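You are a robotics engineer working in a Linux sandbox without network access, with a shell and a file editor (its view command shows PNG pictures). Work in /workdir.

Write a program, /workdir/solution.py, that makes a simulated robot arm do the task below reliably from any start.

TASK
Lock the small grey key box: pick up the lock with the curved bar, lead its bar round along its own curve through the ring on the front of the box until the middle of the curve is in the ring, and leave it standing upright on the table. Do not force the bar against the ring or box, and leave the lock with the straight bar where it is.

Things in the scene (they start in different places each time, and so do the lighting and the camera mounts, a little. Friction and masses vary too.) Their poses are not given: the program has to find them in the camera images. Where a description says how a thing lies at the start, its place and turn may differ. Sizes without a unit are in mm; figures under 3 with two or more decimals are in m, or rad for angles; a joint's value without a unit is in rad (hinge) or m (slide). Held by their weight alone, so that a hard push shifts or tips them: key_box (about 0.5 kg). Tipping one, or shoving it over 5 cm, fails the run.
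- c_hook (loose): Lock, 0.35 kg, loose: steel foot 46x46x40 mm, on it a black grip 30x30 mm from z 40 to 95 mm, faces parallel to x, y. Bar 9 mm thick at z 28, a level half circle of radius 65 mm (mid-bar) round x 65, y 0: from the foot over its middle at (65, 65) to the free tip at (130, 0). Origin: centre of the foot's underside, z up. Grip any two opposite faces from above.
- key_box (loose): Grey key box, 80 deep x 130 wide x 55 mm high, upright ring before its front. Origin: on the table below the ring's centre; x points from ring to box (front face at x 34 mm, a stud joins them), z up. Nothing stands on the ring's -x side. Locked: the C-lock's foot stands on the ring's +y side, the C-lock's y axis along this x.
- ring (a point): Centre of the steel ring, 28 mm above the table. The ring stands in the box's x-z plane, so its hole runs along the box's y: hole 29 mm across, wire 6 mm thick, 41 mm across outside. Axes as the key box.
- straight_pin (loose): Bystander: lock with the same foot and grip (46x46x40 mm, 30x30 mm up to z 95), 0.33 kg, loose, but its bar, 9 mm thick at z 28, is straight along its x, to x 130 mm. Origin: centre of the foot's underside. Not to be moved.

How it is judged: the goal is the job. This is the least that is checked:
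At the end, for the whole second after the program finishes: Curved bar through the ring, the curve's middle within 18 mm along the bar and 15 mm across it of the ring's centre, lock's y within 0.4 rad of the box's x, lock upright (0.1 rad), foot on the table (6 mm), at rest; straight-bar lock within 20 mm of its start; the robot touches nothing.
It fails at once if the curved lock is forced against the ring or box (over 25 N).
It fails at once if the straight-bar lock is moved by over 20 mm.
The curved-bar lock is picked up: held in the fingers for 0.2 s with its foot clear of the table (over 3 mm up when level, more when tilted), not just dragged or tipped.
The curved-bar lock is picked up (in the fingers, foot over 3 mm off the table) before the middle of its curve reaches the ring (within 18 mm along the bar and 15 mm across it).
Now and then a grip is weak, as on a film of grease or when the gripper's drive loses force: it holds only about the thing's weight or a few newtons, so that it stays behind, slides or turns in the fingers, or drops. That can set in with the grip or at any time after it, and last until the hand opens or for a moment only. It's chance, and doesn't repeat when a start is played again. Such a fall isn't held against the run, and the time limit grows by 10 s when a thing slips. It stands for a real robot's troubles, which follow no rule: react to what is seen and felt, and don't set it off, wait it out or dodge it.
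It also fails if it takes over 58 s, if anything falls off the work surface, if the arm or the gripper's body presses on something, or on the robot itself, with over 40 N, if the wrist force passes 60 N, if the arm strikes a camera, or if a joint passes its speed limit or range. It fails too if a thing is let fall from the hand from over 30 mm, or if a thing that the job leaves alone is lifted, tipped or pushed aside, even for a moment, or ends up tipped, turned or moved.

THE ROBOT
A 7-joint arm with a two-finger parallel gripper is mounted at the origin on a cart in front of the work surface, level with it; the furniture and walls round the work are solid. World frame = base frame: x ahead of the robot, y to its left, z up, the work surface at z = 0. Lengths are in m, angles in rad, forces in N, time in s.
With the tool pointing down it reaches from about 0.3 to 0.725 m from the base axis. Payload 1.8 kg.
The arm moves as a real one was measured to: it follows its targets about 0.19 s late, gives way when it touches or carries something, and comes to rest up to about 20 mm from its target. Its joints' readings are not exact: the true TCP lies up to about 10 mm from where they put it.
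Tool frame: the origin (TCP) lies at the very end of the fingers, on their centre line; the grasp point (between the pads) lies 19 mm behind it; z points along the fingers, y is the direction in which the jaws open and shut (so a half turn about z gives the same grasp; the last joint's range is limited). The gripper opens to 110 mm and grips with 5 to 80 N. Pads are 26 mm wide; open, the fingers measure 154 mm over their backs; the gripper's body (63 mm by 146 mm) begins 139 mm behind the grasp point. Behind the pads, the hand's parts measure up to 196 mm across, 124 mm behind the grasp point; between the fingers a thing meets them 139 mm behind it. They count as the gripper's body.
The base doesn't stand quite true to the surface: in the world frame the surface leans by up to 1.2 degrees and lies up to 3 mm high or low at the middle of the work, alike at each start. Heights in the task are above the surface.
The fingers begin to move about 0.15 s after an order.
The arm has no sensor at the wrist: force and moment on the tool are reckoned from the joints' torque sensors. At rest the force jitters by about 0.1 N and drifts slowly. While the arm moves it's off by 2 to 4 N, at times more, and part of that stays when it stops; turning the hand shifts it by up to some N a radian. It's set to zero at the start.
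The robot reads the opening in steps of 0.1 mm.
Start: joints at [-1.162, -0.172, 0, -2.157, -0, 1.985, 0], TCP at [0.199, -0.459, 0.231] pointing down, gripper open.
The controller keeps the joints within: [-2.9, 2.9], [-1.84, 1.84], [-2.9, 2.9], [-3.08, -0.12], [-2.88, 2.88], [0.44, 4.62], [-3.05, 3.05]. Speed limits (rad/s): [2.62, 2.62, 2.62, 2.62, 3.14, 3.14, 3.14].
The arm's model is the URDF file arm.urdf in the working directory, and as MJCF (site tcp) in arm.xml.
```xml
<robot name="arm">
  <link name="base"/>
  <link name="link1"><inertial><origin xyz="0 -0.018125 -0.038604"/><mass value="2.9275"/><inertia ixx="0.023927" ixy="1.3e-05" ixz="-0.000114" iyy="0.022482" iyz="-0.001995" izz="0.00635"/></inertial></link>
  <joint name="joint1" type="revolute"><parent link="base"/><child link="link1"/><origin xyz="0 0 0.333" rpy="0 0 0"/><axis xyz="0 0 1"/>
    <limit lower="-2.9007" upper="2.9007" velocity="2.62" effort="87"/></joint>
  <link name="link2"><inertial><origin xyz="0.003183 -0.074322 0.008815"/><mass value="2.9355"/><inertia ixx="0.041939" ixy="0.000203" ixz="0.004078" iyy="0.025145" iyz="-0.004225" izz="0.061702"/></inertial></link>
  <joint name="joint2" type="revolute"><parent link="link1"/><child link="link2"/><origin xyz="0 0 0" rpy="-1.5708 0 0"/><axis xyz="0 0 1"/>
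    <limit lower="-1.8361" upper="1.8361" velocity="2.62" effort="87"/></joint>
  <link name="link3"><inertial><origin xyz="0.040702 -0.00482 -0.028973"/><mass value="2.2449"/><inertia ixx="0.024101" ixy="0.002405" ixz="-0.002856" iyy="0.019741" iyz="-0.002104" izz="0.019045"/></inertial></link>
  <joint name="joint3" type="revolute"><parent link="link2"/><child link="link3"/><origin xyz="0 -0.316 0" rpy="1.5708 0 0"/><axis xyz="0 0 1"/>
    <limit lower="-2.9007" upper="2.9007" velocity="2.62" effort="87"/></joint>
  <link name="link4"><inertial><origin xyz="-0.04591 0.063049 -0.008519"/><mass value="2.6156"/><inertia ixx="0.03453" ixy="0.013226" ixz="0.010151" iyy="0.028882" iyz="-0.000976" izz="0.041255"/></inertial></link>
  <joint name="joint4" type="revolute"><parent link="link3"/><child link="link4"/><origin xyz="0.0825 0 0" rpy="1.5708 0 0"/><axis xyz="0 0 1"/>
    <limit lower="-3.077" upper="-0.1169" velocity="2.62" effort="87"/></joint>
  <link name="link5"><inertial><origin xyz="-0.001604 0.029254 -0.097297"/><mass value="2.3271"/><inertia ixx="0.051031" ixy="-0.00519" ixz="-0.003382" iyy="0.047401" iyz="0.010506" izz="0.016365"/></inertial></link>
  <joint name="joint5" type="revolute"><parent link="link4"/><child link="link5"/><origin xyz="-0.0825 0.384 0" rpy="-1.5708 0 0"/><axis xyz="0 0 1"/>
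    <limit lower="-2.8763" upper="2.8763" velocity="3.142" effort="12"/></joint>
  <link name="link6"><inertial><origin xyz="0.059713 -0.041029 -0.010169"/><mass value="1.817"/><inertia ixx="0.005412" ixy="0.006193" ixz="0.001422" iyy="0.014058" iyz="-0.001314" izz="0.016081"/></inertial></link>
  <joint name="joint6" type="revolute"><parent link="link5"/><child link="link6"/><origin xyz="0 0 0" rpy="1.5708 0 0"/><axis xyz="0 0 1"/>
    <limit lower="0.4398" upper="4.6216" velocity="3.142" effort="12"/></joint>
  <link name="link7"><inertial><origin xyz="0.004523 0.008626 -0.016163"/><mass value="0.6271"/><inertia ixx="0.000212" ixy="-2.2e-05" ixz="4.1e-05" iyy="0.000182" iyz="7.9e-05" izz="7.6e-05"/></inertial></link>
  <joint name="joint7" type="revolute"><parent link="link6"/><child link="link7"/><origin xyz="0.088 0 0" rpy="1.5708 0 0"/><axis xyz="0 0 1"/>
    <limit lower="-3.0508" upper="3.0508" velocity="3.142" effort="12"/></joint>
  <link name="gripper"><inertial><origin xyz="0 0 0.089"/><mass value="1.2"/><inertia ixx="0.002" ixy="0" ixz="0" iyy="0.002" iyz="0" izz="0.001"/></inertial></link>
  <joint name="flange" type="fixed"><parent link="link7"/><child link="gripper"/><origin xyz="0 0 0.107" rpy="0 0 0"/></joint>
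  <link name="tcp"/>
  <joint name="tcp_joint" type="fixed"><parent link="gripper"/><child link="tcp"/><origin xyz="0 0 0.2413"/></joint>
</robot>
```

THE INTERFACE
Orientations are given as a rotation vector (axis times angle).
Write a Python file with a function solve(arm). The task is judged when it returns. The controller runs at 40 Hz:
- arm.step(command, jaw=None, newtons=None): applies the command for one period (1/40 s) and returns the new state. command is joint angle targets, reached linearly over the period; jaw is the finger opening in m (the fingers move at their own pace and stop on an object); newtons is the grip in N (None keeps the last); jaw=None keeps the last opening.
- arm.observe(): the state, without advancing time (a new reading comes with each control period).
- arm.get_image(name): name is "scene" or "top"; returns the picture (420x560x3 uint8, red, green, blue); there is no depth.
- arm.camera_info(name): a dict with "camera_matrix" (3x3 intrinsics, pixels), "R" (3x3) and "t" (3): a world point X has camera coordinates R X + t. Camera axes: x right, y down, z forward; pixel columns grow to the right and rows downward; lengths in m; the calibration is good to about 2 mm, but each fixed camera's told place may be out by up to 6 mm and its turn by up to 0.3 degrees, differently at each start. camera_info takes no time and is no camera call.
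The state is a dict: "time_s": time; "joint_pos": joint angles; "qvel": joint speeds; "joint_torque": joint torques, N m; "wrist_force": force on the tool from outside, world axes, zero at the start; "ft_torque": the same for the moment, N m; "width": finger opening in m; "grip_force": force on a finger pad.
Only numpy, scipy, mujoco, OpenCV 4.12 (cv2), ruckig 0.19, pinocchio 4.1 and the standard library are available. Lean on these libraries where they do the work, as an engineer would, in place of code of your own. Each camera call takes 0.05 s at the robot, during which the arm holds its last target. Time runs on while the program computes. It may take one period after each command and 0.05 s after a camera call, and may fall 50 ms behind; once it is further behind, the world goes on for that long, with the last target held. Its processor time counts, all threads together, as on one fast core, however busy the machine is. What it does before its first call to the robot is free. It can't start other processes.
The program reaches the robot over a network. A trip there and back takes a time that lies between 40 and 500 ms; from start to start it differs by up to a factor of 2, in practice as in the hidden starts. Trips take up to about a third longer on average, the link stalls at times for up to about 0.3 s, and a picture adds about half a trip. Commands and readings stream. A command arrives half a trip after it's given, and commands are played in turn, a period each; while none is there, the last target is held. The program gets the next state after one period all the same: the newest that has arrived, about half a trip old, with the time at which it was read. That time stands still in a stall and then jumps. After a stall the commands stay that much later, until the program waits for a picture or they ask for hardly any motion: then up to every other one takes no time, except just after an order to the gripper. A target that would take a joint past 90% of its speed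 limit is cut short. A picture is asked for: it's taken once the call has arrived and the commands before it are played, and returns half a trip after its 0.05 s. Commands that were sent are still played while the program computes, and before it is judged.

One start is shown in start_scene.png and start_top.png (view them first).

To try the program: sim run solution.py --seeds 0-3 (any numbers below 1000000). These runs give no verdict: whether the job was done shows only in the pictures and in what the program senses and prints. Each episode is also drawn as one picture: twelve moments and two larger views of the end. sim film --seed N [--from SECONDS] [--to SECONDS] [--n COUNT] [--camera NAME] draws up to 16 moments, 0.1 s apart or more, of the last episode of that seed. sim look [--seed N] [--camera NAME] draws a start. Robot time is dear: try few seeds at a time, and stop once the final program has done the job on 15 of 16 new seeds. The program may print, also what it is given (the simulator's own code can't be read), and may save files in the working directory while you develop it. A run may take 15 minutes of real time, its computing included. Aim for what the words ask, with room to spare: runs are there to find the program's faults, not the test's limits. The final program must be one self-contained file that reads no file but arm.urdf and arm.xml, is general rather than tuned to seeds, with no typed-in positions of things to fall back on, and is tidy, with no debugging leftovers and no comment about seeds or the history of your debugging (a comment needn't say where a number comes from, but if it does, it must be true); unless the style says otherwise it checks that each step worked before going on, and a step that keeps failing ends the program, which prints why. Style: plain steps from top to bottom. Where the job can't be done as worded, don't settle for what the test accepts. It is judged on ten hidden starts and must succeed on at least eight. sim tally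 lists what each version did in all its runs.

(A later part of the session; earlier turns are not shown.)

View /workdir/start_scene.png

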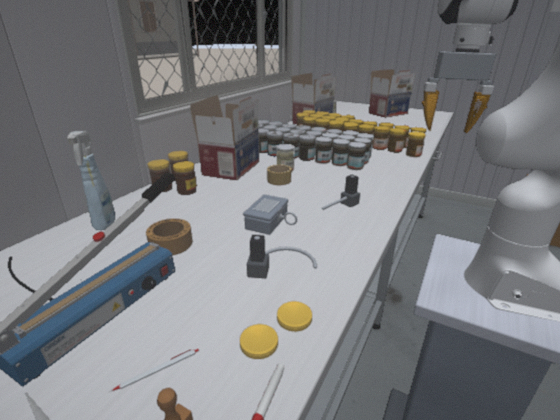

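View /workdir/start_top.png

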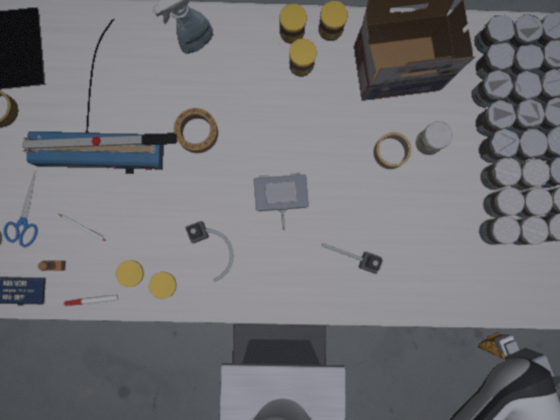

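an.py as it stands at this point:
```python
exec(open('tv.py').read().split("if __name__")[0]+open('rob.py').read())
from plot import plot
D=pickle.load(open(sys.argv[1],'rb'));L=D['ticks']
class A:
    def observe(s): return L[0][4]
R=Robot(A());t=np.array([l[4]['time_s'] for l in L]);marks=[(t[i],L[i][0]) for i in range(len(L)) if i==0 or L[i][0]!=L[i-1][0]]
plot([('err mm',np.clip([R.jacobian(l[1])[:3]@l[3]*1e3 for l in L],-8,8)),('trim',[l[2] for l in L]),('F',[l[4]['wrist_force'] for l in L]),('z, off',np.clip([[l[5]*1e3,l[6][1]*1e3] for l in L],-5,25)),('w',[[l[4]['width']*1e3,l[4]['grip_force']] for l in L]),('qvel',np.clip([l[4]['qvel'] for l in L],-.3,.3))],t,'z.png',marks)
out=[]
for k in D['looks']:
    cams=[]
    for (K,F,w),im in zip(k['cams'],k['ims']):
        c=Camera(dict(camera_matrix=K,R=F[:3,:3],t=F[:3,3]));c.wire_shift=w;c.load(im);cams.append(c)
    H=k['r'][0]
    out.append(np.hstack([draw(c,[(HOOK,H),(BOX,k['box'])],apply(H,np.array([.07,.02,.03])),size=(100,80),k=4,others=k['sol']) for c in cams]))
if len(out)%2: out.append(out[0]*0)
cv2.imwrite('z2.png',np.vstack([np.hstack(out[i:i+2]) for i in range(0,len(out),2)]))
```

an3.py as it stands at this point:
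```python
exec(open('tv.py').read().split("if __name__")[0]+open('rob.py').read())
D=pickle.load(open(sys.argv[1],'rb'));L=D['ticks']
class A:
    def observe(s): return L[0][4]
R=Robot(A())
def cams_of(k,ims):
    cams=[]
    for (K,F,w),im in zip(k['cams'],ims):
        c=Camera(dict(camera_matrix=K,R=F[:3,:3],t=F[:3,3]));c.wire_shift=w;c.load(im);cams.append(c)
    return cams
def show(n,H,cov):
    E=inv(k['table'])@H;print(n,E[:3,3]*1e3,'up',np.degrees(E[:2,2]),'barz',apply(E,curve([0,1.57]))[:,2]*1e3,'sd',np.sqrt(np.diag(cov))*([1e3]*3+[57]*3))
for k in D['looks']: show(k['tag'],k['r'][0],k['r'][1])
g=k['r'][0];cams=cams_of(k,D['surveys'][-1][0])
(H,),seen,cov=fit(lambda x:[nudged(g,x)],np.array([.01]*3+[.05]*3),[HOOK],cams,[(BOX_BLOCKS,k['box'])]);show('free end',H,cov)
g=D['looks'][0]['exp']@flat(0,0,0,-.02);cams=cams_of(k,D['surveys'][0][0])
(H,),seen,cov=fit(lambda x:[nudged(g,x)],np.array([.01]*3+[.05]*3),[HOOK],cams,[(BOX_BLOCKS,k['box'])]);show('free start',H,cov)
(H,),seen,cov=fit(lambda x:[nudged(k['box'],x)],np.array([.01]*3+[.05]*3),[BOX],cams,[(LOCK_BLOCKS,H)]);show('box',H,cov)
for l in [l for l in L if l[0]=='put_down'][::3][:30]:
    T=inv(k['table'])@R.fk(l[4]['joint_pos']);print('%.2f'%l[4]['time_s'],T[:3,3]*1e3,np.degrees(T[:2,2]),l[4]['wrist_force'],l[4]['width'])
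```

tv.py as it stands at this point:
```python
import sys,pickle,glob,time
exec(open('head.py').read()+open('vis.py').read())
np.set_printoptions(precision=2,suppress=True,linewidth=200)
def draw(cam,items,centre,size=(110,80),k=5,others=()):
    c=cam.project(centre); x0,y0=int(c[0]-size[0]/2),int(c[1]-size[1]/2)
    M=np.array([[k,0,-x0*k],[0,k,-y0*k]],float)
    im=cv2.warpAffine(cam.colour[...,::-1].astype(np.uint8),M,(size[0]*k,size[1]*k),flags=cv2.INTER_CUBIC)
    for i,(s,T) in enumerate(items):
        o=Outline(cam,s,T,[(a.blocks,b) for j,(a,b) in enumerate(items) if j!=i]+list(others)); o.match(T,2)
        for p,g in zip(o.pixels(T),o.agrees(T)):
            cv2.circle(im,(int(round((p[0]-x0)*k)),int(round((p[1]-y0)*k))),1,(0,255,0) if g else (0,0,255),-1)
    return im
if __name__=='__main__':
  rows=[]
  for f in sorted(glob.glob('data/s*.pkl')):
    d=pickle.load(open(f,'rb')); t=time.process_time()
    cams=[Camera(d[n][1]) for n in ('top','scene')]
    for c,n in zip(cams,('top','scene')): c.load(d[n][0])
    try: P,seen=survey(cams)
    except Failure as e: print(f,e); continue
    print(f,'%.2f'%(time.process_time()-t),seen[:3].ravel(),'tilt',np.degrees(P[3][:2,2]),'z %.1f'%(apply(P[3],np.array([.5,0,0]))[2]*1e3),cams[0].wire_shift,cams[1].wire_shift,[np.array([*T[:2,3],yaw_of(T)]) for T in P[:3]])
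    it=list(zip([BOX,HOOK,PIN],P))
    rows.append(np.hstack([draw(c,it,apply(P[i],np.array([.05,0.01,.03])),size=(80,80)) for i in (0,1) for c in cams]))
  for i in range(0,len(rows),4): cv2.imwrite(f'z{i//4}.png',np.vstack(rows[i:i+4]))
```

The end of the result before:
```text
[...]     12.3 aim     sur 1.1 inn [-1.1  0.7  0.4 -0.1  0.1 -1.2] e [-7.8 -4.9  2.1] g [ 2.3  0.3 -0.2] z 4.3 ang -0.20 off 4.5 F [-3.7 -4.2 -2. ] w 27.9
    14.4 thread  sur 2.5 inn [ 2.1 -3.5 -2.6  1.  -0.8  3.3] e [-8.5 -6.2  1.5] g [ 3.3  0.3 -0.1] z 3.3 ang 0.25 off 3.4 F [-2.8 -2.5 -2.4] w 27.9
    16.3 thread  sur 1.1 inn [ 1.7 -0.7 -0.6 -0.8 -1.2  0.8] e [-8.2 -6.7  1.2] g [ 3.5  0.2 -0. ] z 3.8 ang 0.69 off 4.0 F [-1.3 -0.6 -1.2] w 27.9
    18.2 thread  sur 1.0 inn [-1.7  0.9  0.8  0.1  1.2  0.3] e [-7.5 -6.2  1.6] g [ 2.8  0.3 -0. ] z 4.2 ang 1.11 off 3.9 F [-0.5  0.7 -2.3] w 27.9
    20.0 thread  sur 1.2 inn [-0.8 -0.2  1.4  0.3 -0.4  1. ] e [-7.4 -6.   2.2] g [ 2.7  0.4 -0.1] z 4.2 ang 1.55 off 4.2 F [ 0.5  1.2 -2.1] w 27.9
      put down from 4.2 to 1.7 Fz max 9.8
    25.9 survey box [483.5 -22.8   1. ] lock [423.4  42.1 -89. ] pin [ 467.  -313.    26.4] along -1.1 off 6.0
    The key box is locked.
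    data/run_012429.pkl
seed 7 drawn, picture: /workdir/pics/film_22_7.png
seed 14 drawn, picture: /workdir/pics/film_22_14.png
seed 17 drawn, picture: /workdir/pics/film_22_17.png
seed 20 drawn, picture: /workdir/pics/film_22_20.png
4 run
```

```bash
cd /workdir; python an.py data/run_012429.pkl; python an3.py data/run_012429.pkl
```

View /workdir/z2.png

View /workdir/pics/film_22_20.png

```text
pick_up [482.   144.74  19.31] up [-0.53 -0.74] barz [48.24 48.7 ] sd [1.27 1.49 1.42 1.14 0.84 0.93]
carry [362.45 -50.13  23.91] up [-0.12  0.27] barz [51.84 51.54] sd [0.51 1.28 0.99 1.39 0.87 1.16]
aim [354.52 -37.16   4.71] up [0.04 0.1 ] barz [32.58 32.54] sd [0.45 1.14 1.07 1.38 0.78 1.02]
thread [356.34 -12.11   1.39] up [-0.98 -0.68] barz [31.32 31.3 ] sd [0.94 1.23 1.03 1.34 1.32 1.1 ]
thread [369.15  16.21   3.57] up [-0.39  1.48] barz [34.32 31.89] sd [1.18 0.82 0.78 1.43 2.05 0.66]
thread [390.35  37.61   4.52] up [ 0.58 -1.06] barz [29.79 31.1 ] sd [1.   0.48 0.83 1.08 2.34 0.49]
thread [418.74  44.2    5.  ] up [-0.31  0.29] barz [33.68 33.68] sd [1.16 0.74 0.92 1.77 2.63 0.78]
free end [424.08  43.45   0.51] up [-0.69 -0.51] barz [27.36 28.73] sd [0.46 0.41 0.5  0.49 0.54 0.42]
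free start [484.88 155.42  -0.44] up [ 0.05 -0.58] barz [27.2  28.02] sd [0.43 0.44 0.54 0.71 0.62 0.4 ]
box [483.42 -21.23   1.56] up [ 0.92 -0.48] barz [27.47 29.07] sd [0.31 0.4  0.68 0.45 0.42 0.23]
20.12 [426.71  52.39  64.12] [0.36 0.24] [ 0.46  1.26 -2.04] 0.027864
20.19 [426.71  52.39  64.12] [0.36 0.24] [ 0.46  1.29 -2.02] 0.027864
20.27 [426.71  52.39  64.12] [0.36 0.24] [ 0.5   1.27 -1.93] 0.027864
20.34 [426.71  52.39  64.12] [0.36 0.24] [ 0.47  1.43 -1.86] 0.027864
20.42 [426.72  52.39  64.12] [0.36 0.24] [ 0.49  1.41 -1.99] 0.027864
20.49 [426.71  52.39  64.12] [0.36 0.24] [ 0.53  1.35 -1.92] 0.027864
20.57 [426.71  52.39  64.12] [0.36 0.24] [ 0.53  1.33 -1.86] 0.027864
20.64 [426.71  52.39  64.12] [0.36 0.24] [ 0.43  1.25 -1.88] 0.027864
20.72 [426.71  52.39  64.12] [0.36 0.24] [ 0.43  1.18 -1.99] 0.027864
20.79 [426.68  52.39  64.04] [0.35 0.24] [ 0.58  1.15 -1.87] 0.027864
20.87 [426.69  52.41  63.44] [0.36 0.24] [ 0.33  1.38 -1.61] 0.027864
20.94 [426.61  52.44  62.11] [0.37 0.25] [ 1.53  1.18 -1.35] 0.027864
21.02 [427.4   52.59  61.88] [0.5  0.26] [-0.03  0.68  3.99] 0.027864
21.09 [428.19  52.72  61.85] [0.63 0.28] [1.6 1.4 2. ] 0.027864
21.17 [428.94  52.83  61.78] [0.76 0.3 ] [0.66 1.   3.9 ] 0.027864
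21.24 [429.54  52.93  61.74] [0.88 0.32] [0.53 0.63 4.12] 0.027864
21.32 [429.88  52.98  61.71] [0.96 0.33] [-0.13  0.99  5.13] 0.027864
21.39 [429.95  53.    61.71] [0.97 0.33] [-0.2   0.71  5.19] 0.027864
21.47 [429.94  53.    61.7 ] [0.97 0.33] [-0.21  0.76  4.86] 0.027864
21.54 [429.9   53.    61.67] [0.97 0.33] [-0.32  0.69  6.  ] 0.027864
21.62 [429.88  52.99  61.66] [0.97 0.33] [0.01 0.48 6.3 ] 0.027864
21.69 [429.93  53.01  61.75] [0.98 0.33] [0.95 1.   0.86] 0.027864
21.77 [429.89  53.01  61.69] [0.97 0.33] [0.21 0.6  4.99] 0.027864
21.84 [429.86  53.01  61.64] [0.97 0.33] [-0.43  0.25  7.45] 0.027864
21.92 [429.86  53.01  61.64] [0.97 0.33] [-0.47  0.21  7.54] 0.027864
21.99 [429.82  53.    61.6 ] [0.96 0.33] [0.28 0.88 1.24] 0.031104
22.07 [428.56  52.93  60.19] [0.77 0.31] [1.35 0.94 0.97] 0.038664
22.14 [427.07  52.76  58.26] [0.51 0.27] [1.33 0.46 1.03] 0.047195999999999995
22.22 [426.08  52.65  56.75] [0.32 0.25] [1.66 1.58 0.45] 0.055944
22.29 [425.67  52.6   56.09] [0.23 0.23] [ 1.29  1.31 -0.  ] 0.0648
```

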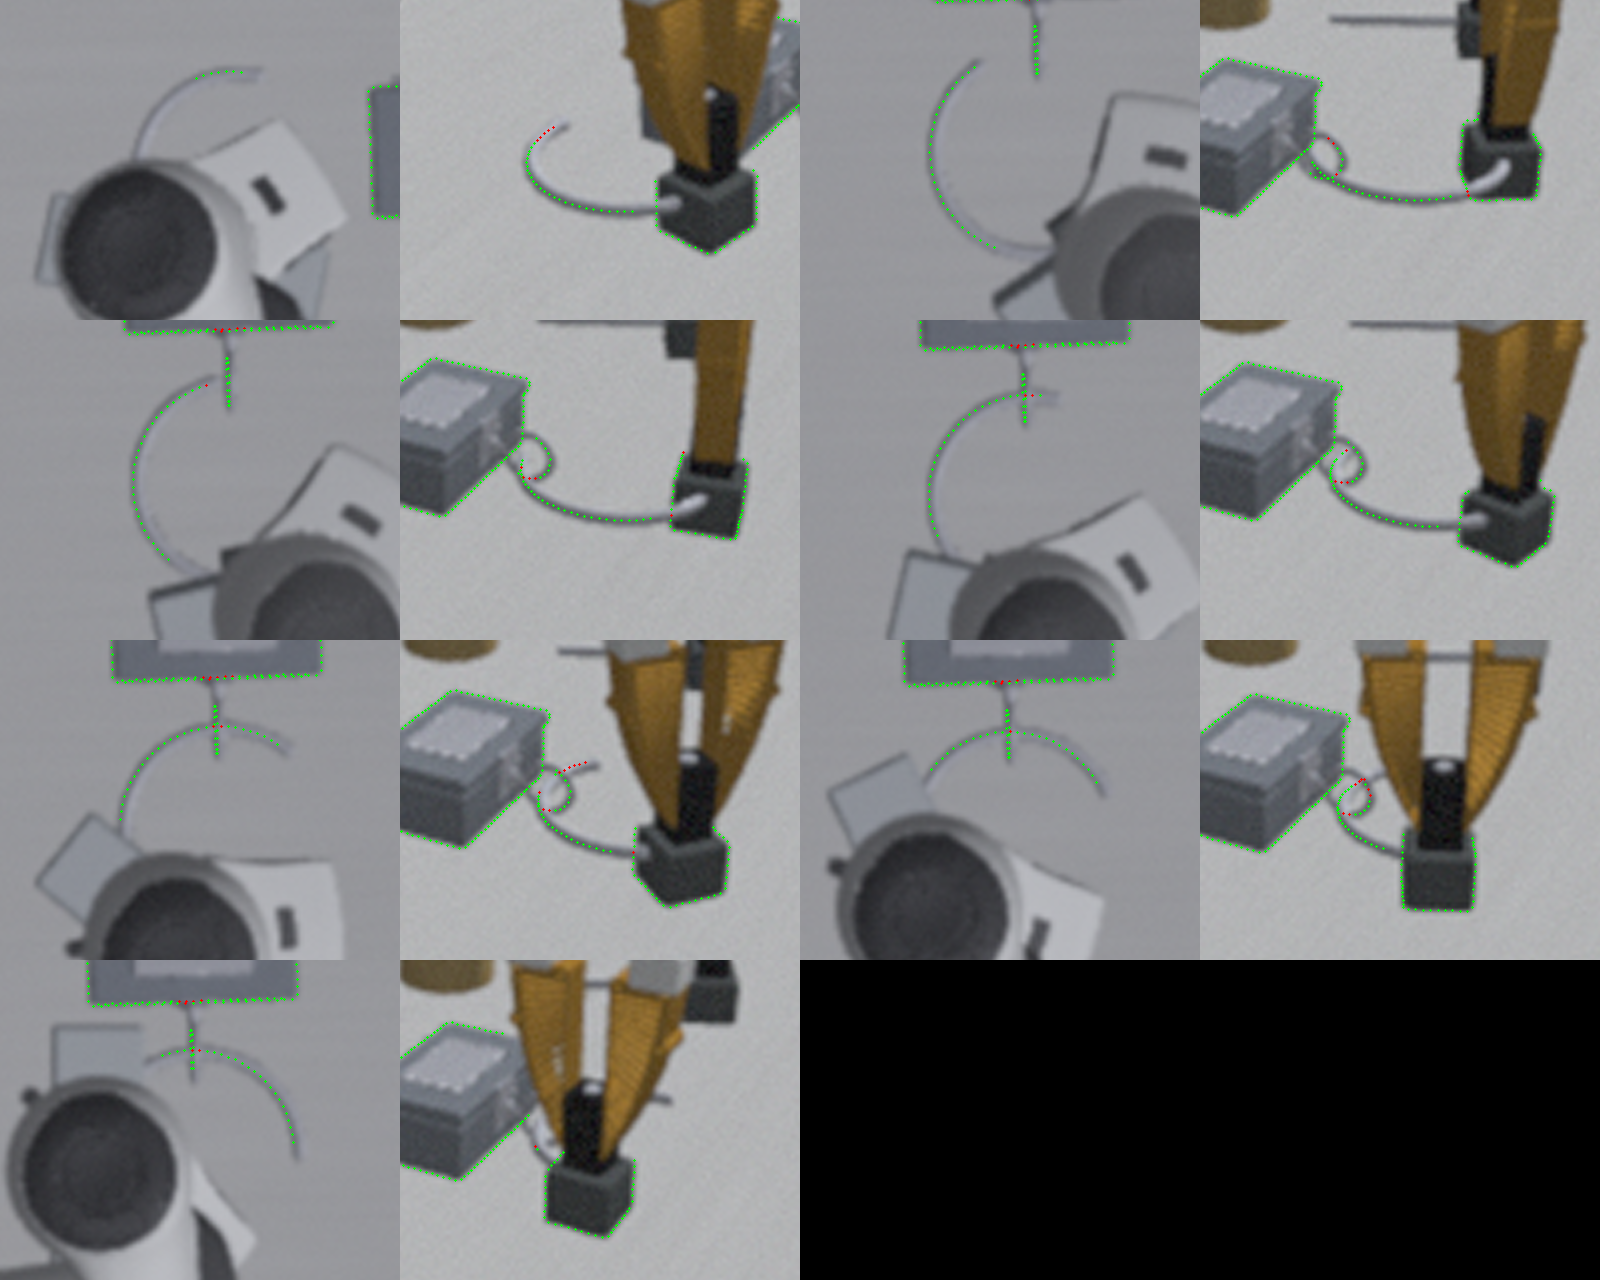

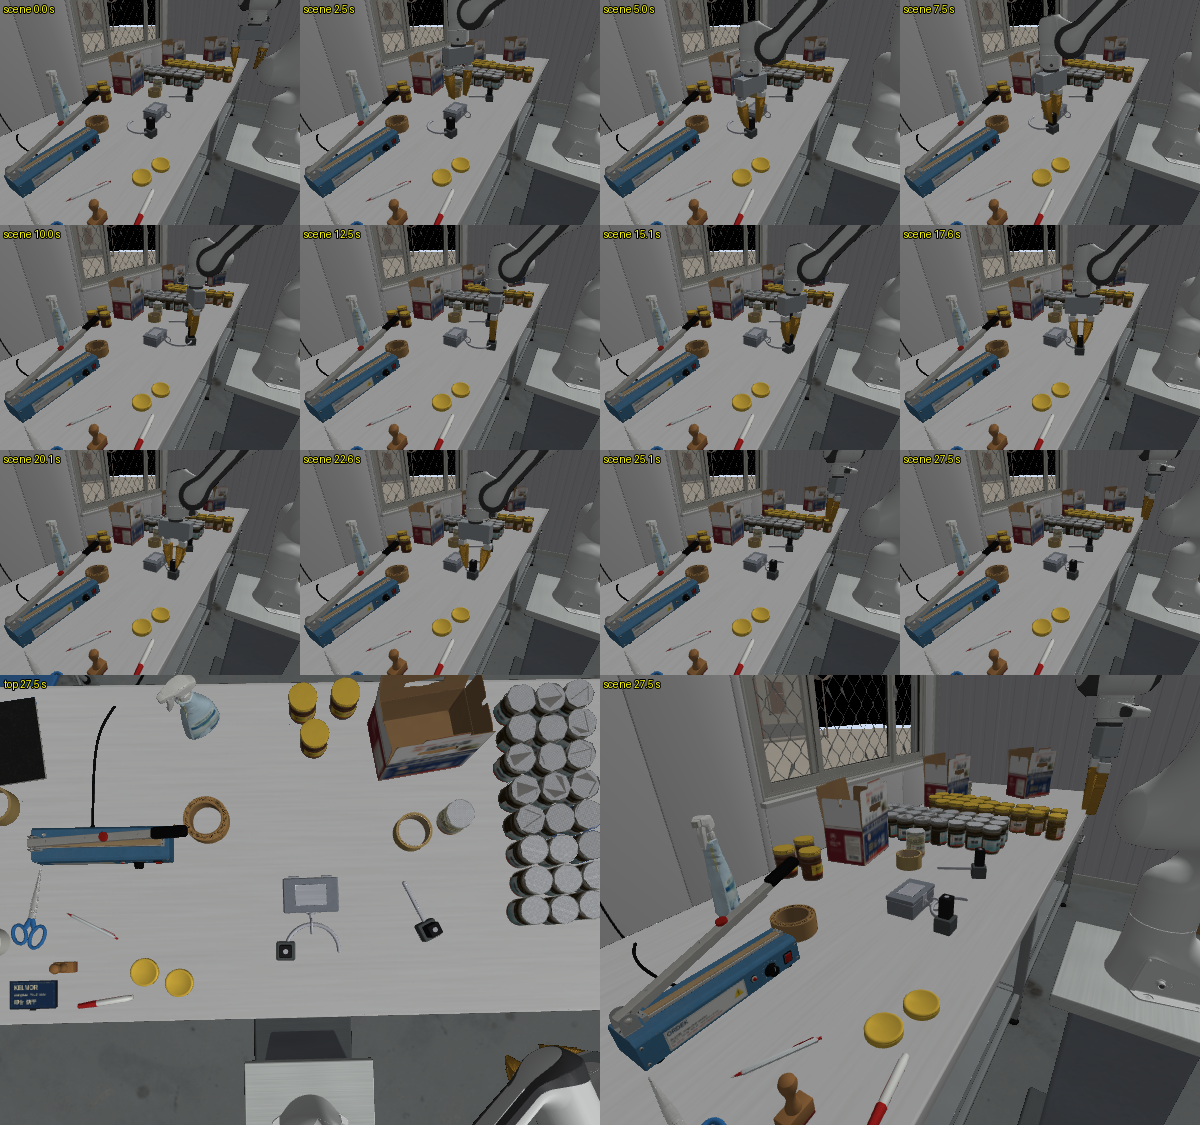

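```bash
cd /workdir; time (for s in $(seq 24 223); do f=$(sim look --seed $s --camera top | sed 's/picture: //'); mv $f looks/top_$s.png; done)
cat > td.py <<'E'
exec(open('tv.py').read().split("if __name__")[0]+open('rob.py').read()+open('task.py').read())
D=[pickle.load(open(f,'rb')) for f in sorted(glob.glob('data/s*.pkl'))]
ref=D[0]['top'];sift=cv2.SIFT_create();g=lambda im:cv2.cvtColor(im,cv2.COLOR_RGB2GRAY)
k0,d0=sift.detectAndCompute(g(ref[0]),None);c0=Camera(ref[1])
def calib(im):
    k,d=sift.detectAndCompute(g(im),None)
    m=[a for a,b in cv2.BFMatcher().knnMatch(d0,d,k=2) if a.distance<.75*b.distance]
    A=np.array([k0[x.queryIdx].pt for x in m]);B=np.array([k[x.trainIdx].pt for x in m])
    M,inl=cv2.estimateAffinePartial2D(A,B,ransacReprojThreshold=3)
    X=np.array([[x,y,0] for x in (.3,.55,.8) for y in (-.4,0,.4)]);uv=c0.project(X)@M[:,:2].T+M[:,2]
    _,r,t=cv2.solvePnP(X,uv,c0.K,None,cv2.Rodrigues(ref[1]['R'])[0],ref[1]['t'].copy().reshape(3,1),True)
    return dict(camera_matrix=c0.K,R=cv2.Rodrigues(r)[0],t=t.ravel())
R=[]
for s in range(224):
    im=cv2.imread(f'looks/top_{s}.png')[...,::-1].copy();top=Camera(calib(im));top.load(im);row=[];P=[]
    for shape,gs in ((BOX,box_guesses(top)),(HOOK,lock_guesses(top,HOOK)),(PIN,lock_guesses(top,PIN))):
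        res=[]
        for guess in gs:
            (T,),seen,_=fit(lambda x:[guess@flat(*x)],np.array([.02,.02,.2]),[shape],[top],reaches=(5,3,2));res.append((seen.prod(),T))
        res.sort(key=lambda r:-r[0]);row+=[res[0][0],res[1][0]];P.append(res[0][1])
    S=Scene.__new__(Scene);S.box,S.lock,S.straight=P;S.table=np.eye(4);S.cameras=[top];S.map_room(top);p=plan_job(S)
    room=S.room(S.to_anything,bezier(p.controls,np.linspace(0,1,25)),LOCK_RIM).min(1)-.0045
    fr=S.room(S.to_anything,S.on_table(S.lock),apply(p.grasp,FINGER_BACKS)).min()
    R.append((s,row,top,P,p,room,fr))
    if p.height>.03 or room[4:].min()<.02 or fr<.012: print(s,p.height,round(yaw_of(p.grasp),2),(room[::2]*1e3).round(),round(fr*1e3),S.on_table(S.lock))
A=np.array([r[1] for r in R]);print('min best',A[:,::2].min(0),'max second',A[:,1::2].max(0),'min margin',(A[:,::2]-A[:,1::2]).min(0))
for i in range(3):
    X=np.array([[*r[3][i][:2,3],yaw_of(r[3][i])] for r in R]);print(X.min(0),X.max(0),np.hypot(*X[:,:2].T).min(),np.hypot(*X[:,:2].T).max())
print('odd grips',sum(abs(yaw_of(r[4].grasp))>.1 for r in R))
W=sorted(R,key=lambda r:min(np.array(r[1][::2])-r[1][1::2]))[:6]
for r in W: print(r[0],np.array(r[1]))
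T=[draw(r[2],list(zip([BOX,HOOK,PIN],r[3])),np.array([.55,0,0]),size=(300,190),k=3) for r in W]
cv2.imwrite('z.png',np.vstack([np.hstack(T[i:i+2]) for i in (0,2,4)]))
E
OMP_NUM_THREADS=1 python td.py
```

View /workdir/z.png

```text
26 0.115 0.0 [ 34.  50.  62.  72.  86.  90.  94. 100. 105. 110. 126.  78.  -4.] 26 [ 0.48  0.4  -0.69]
49 0.115 1.57 [ 14.  35.  50.  61.  69.  77.  88. 105. 121. 102.  85.  28.  -0.] 87 [ 0.39 -0.33  2.63]
61 0.02 0.0 [31. 77. 64. 65. 71. 70. 69. 73. 75. 63. 56. 47. 26.] 4 [0.6  0.3  2.22]
65 0.02 0.0 [31. 72. 62. 74. 65. 71. 69. 70. 63. 51. 43. 38. 26.] 5 [0.62 0.28 2.65]
76 0.02 1.57 [28. 82. 64. 47. 41. 42. 42. 48. 54. 55. 49. 42. 27.] 5 [ 0.58  0.39 -2.78]
77 0.115 1.57 [ 48.  78. 112. 115. 120. 127. 127. 113.  98.  91.  80.  32.  26.] 51 [ 0.6  -0.32  2.47]
88 0.115 1.57 [105.  92.  74.  57.  43.  38.  45.  67.  62.  45.  40.  45.  25.] 130 [ 0.49 -0.3   2.75]
102 0.02 0.0 [28. 45. 55. 61. 65. 68. 60. 56. 55. 59. 55. 42. 26.] 10 [ 0.55 -0.07 -1.38]
114 0.02 1.57 [38. 90. 85. 84. 85. 87. 84. 79. 72. 65. 53. 43. 25.] 11 [ 0.63  0.22 -3.06]
119 0.115 0.0 [ 29.  81. 116. 139. 139. 134. 130. 125. 114.  98.  75.  49.  -1.] 21 [ 0.41  0.25 -1.58]
120 0.115 0.0 [115. 130. 122.  94.  74.  62.  58.  60.  62.  61.  55.  47.  12.] 99 [ 0.52  0.25 -2.08]
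124 0.02 0.0 [44. 54. 43. 38. 38. 29. 26. 29. 41. 44. 52. 19. 26.] 25 [ 0.55  0.43 -2.12]
159 0.115 0.0 [127. 104.  86.  78.  86.  98.  89.  77.  71.  74.  75.  40.   7.] 128 [ 0.55 -0.13  2.56]
160 0.02 1.57 [31. 33. 33. 35. 45. 47. 55. 59. 59. 55. 52. 49. 27.] 11 [ 0.57  0.41 -2.73]
166 0.115 0.0 [ 84. 117. 124. 116. 119. 132. 129. 125. 127. 113.  85.  42.  -4.] 101 [0.55 0.17 2.21]
168 0.02 1.57 [51. 49. 20. 16. 38. 94. 95. 93. 83. 50. 31. 32. 25.] 36 [ 0.61 -0.36  2.57]
171 0.115 0.0 [107. 104. 108. 117. 131. 144. 158. 152. 140. 112.  62.  23.  -4.] 95 [ 0.6  -0.06 -2.62]
177 0.115 0.0 [ 65.  62.  63.  67.  71.  75.  82.  94. 113. 122. 120.  74.   7.] 46 [0.57 0.27 2.43]
196 0.115 0.0 [ 42.  53.  68.  95. 101. 105. 109. 106.  88.  74.  61.  38.  -4.] 37 [ 0.45  0.33 -0.54]
210 0.02 0.0 [ 25.  69.  88. 100. 121. 114.  96.  78.  56.  29.  22.  31.  26.] 12 [ 0.61 -0.21 -2.73]
min best [0.64 0.67 0.22] max second [0.35 0.21 0.33] min margin [0.47 0.45 0.02]
[ 0.46 -0.12 -0.24] [0.72 0.16 0.25] 0.47181703731933294 0.7164660543145089
[ 0.32 -0.39 -3.12] [0.65 0.46 3.13] 0.41459178987559137 0.7104863454042017
[ 0.38 -0.53 -1.61] [0.7  0.32 1.34] 0.44996562325460676 0.878022066300932
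odd grips 35
218 [0.95 0.   1.   0.13 0.22 0.2 ]
141 [0.98 0.   0.67 0.21 1.   0.24]
151 [0.75 0.28 1.   0.16 0.93 0.11]
60 [0.77 0.25 0.95 0.13 0.95 0.21]
121 [0.84 0.32 0.98 0.09 1.   0.15]
33 [0.89 0.   0.69 0.15 0.95 0.19]

real	6m20.296s
user	0m5.343s
sys	0m1.457s
```

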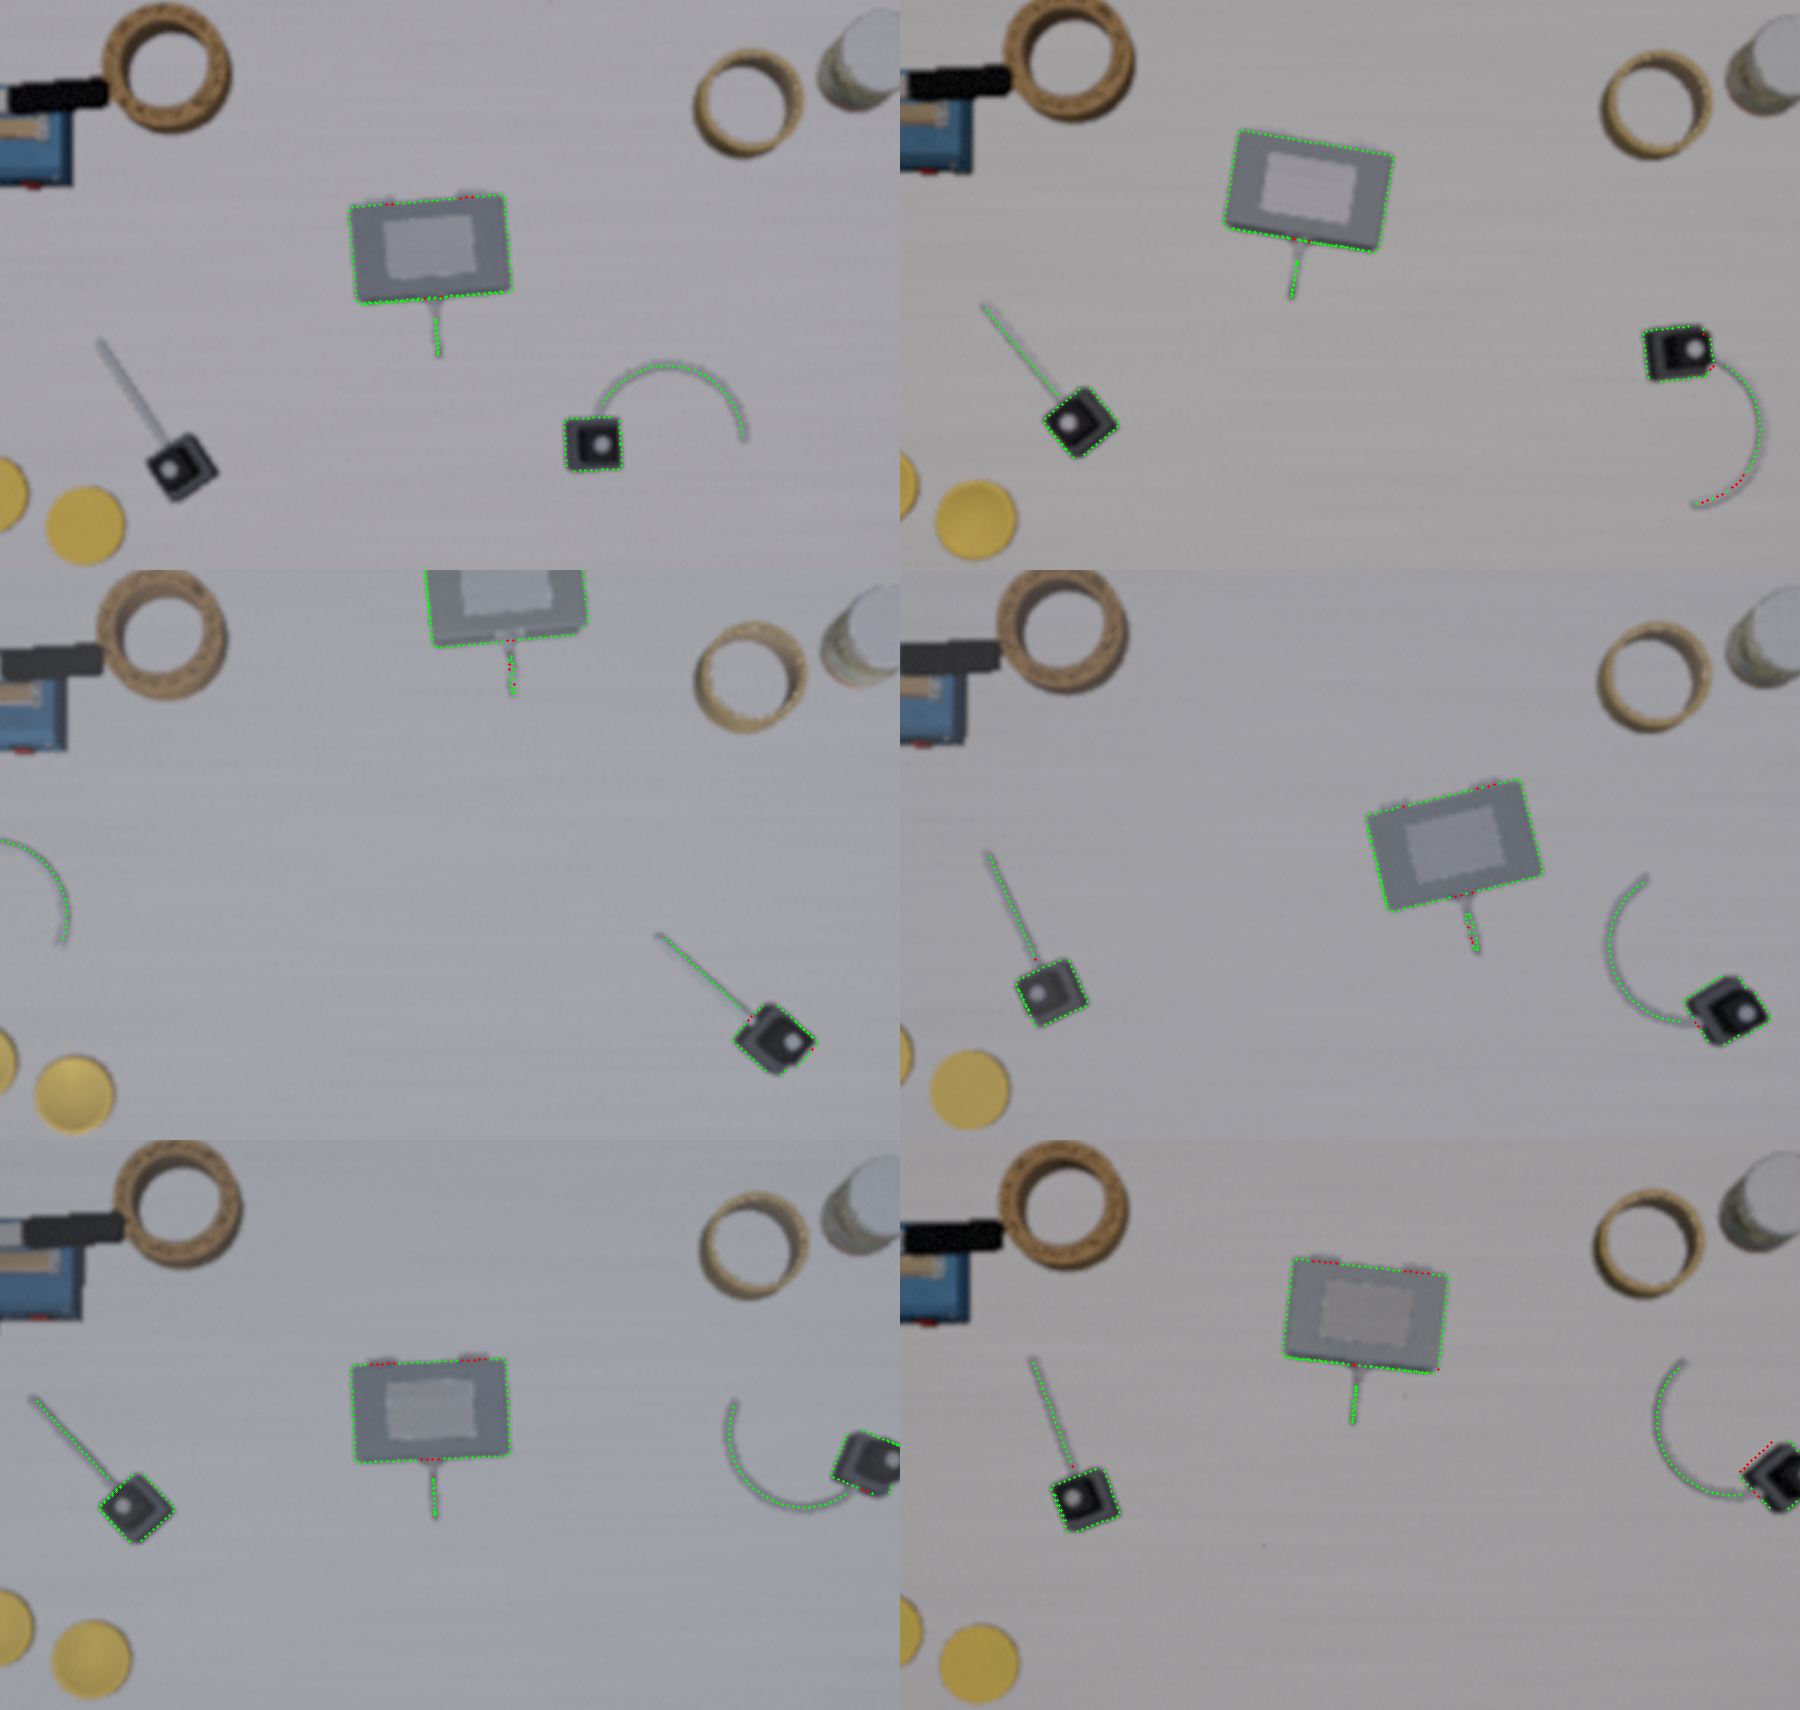

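```bash
cd /workdir; cat > td2.py <<'E'
exec(open('td.py').read().split("R=[]")[0])
rows=[]
for s in map(int,sys.argv[1:]):
    im=cv2.imread(f'looks/top_{s}.png')[...,::-1].copy();top=Camera(calib(im));top.load(im)
    S=Scene.__new__(Scene);S.box,S.lock,S.straight=best_guess('',BOX,box_guesses(top),top),best_guess('',HOOK,lock_guesses(top,HOOK),top),best_guess('',PIN,lock_guesses(top,PIN),top);S.table=np.eye(4);S.cameras=[top];S.map_room(top);p=plan_job(S)
    P=bezier(p.controls,np.linspace(0,1,10));im=im[...,::-1].copy();im[S.to_anything==0]//=2;im[S.to_anything==0,2]+=100;im=cv2.resize(im,None,fx=1.3,fy=1.3)
    for x in P:
        cv2.polylines(im,[np.int32(top.project(apply(S.table@flat(*x),curve(np.linspace(0,np.pi,15))))*1.3)],False,(0,120,0),1)
        cv2.circle(im,np.int32(top.project(apply(S.table@flat(*x),curve(np.pi)))[0]*1.3),3,(255,0,0),-1)
    im=im[120:450,120:600].copy();cv2.putText(im,'%d %.3f'%(s,p.height),(200,20),0,.6,0);rows.append(im)
cv2.imwrite('z.png',np.vstack([np.hstack(rows[i:i+4]) for i in range(0,len(rows),4)]))
E
python td2.py 26 49 119 120 159 166 171 177 196 77 88 168 61 65 76 124
```

View /workdir/z.png

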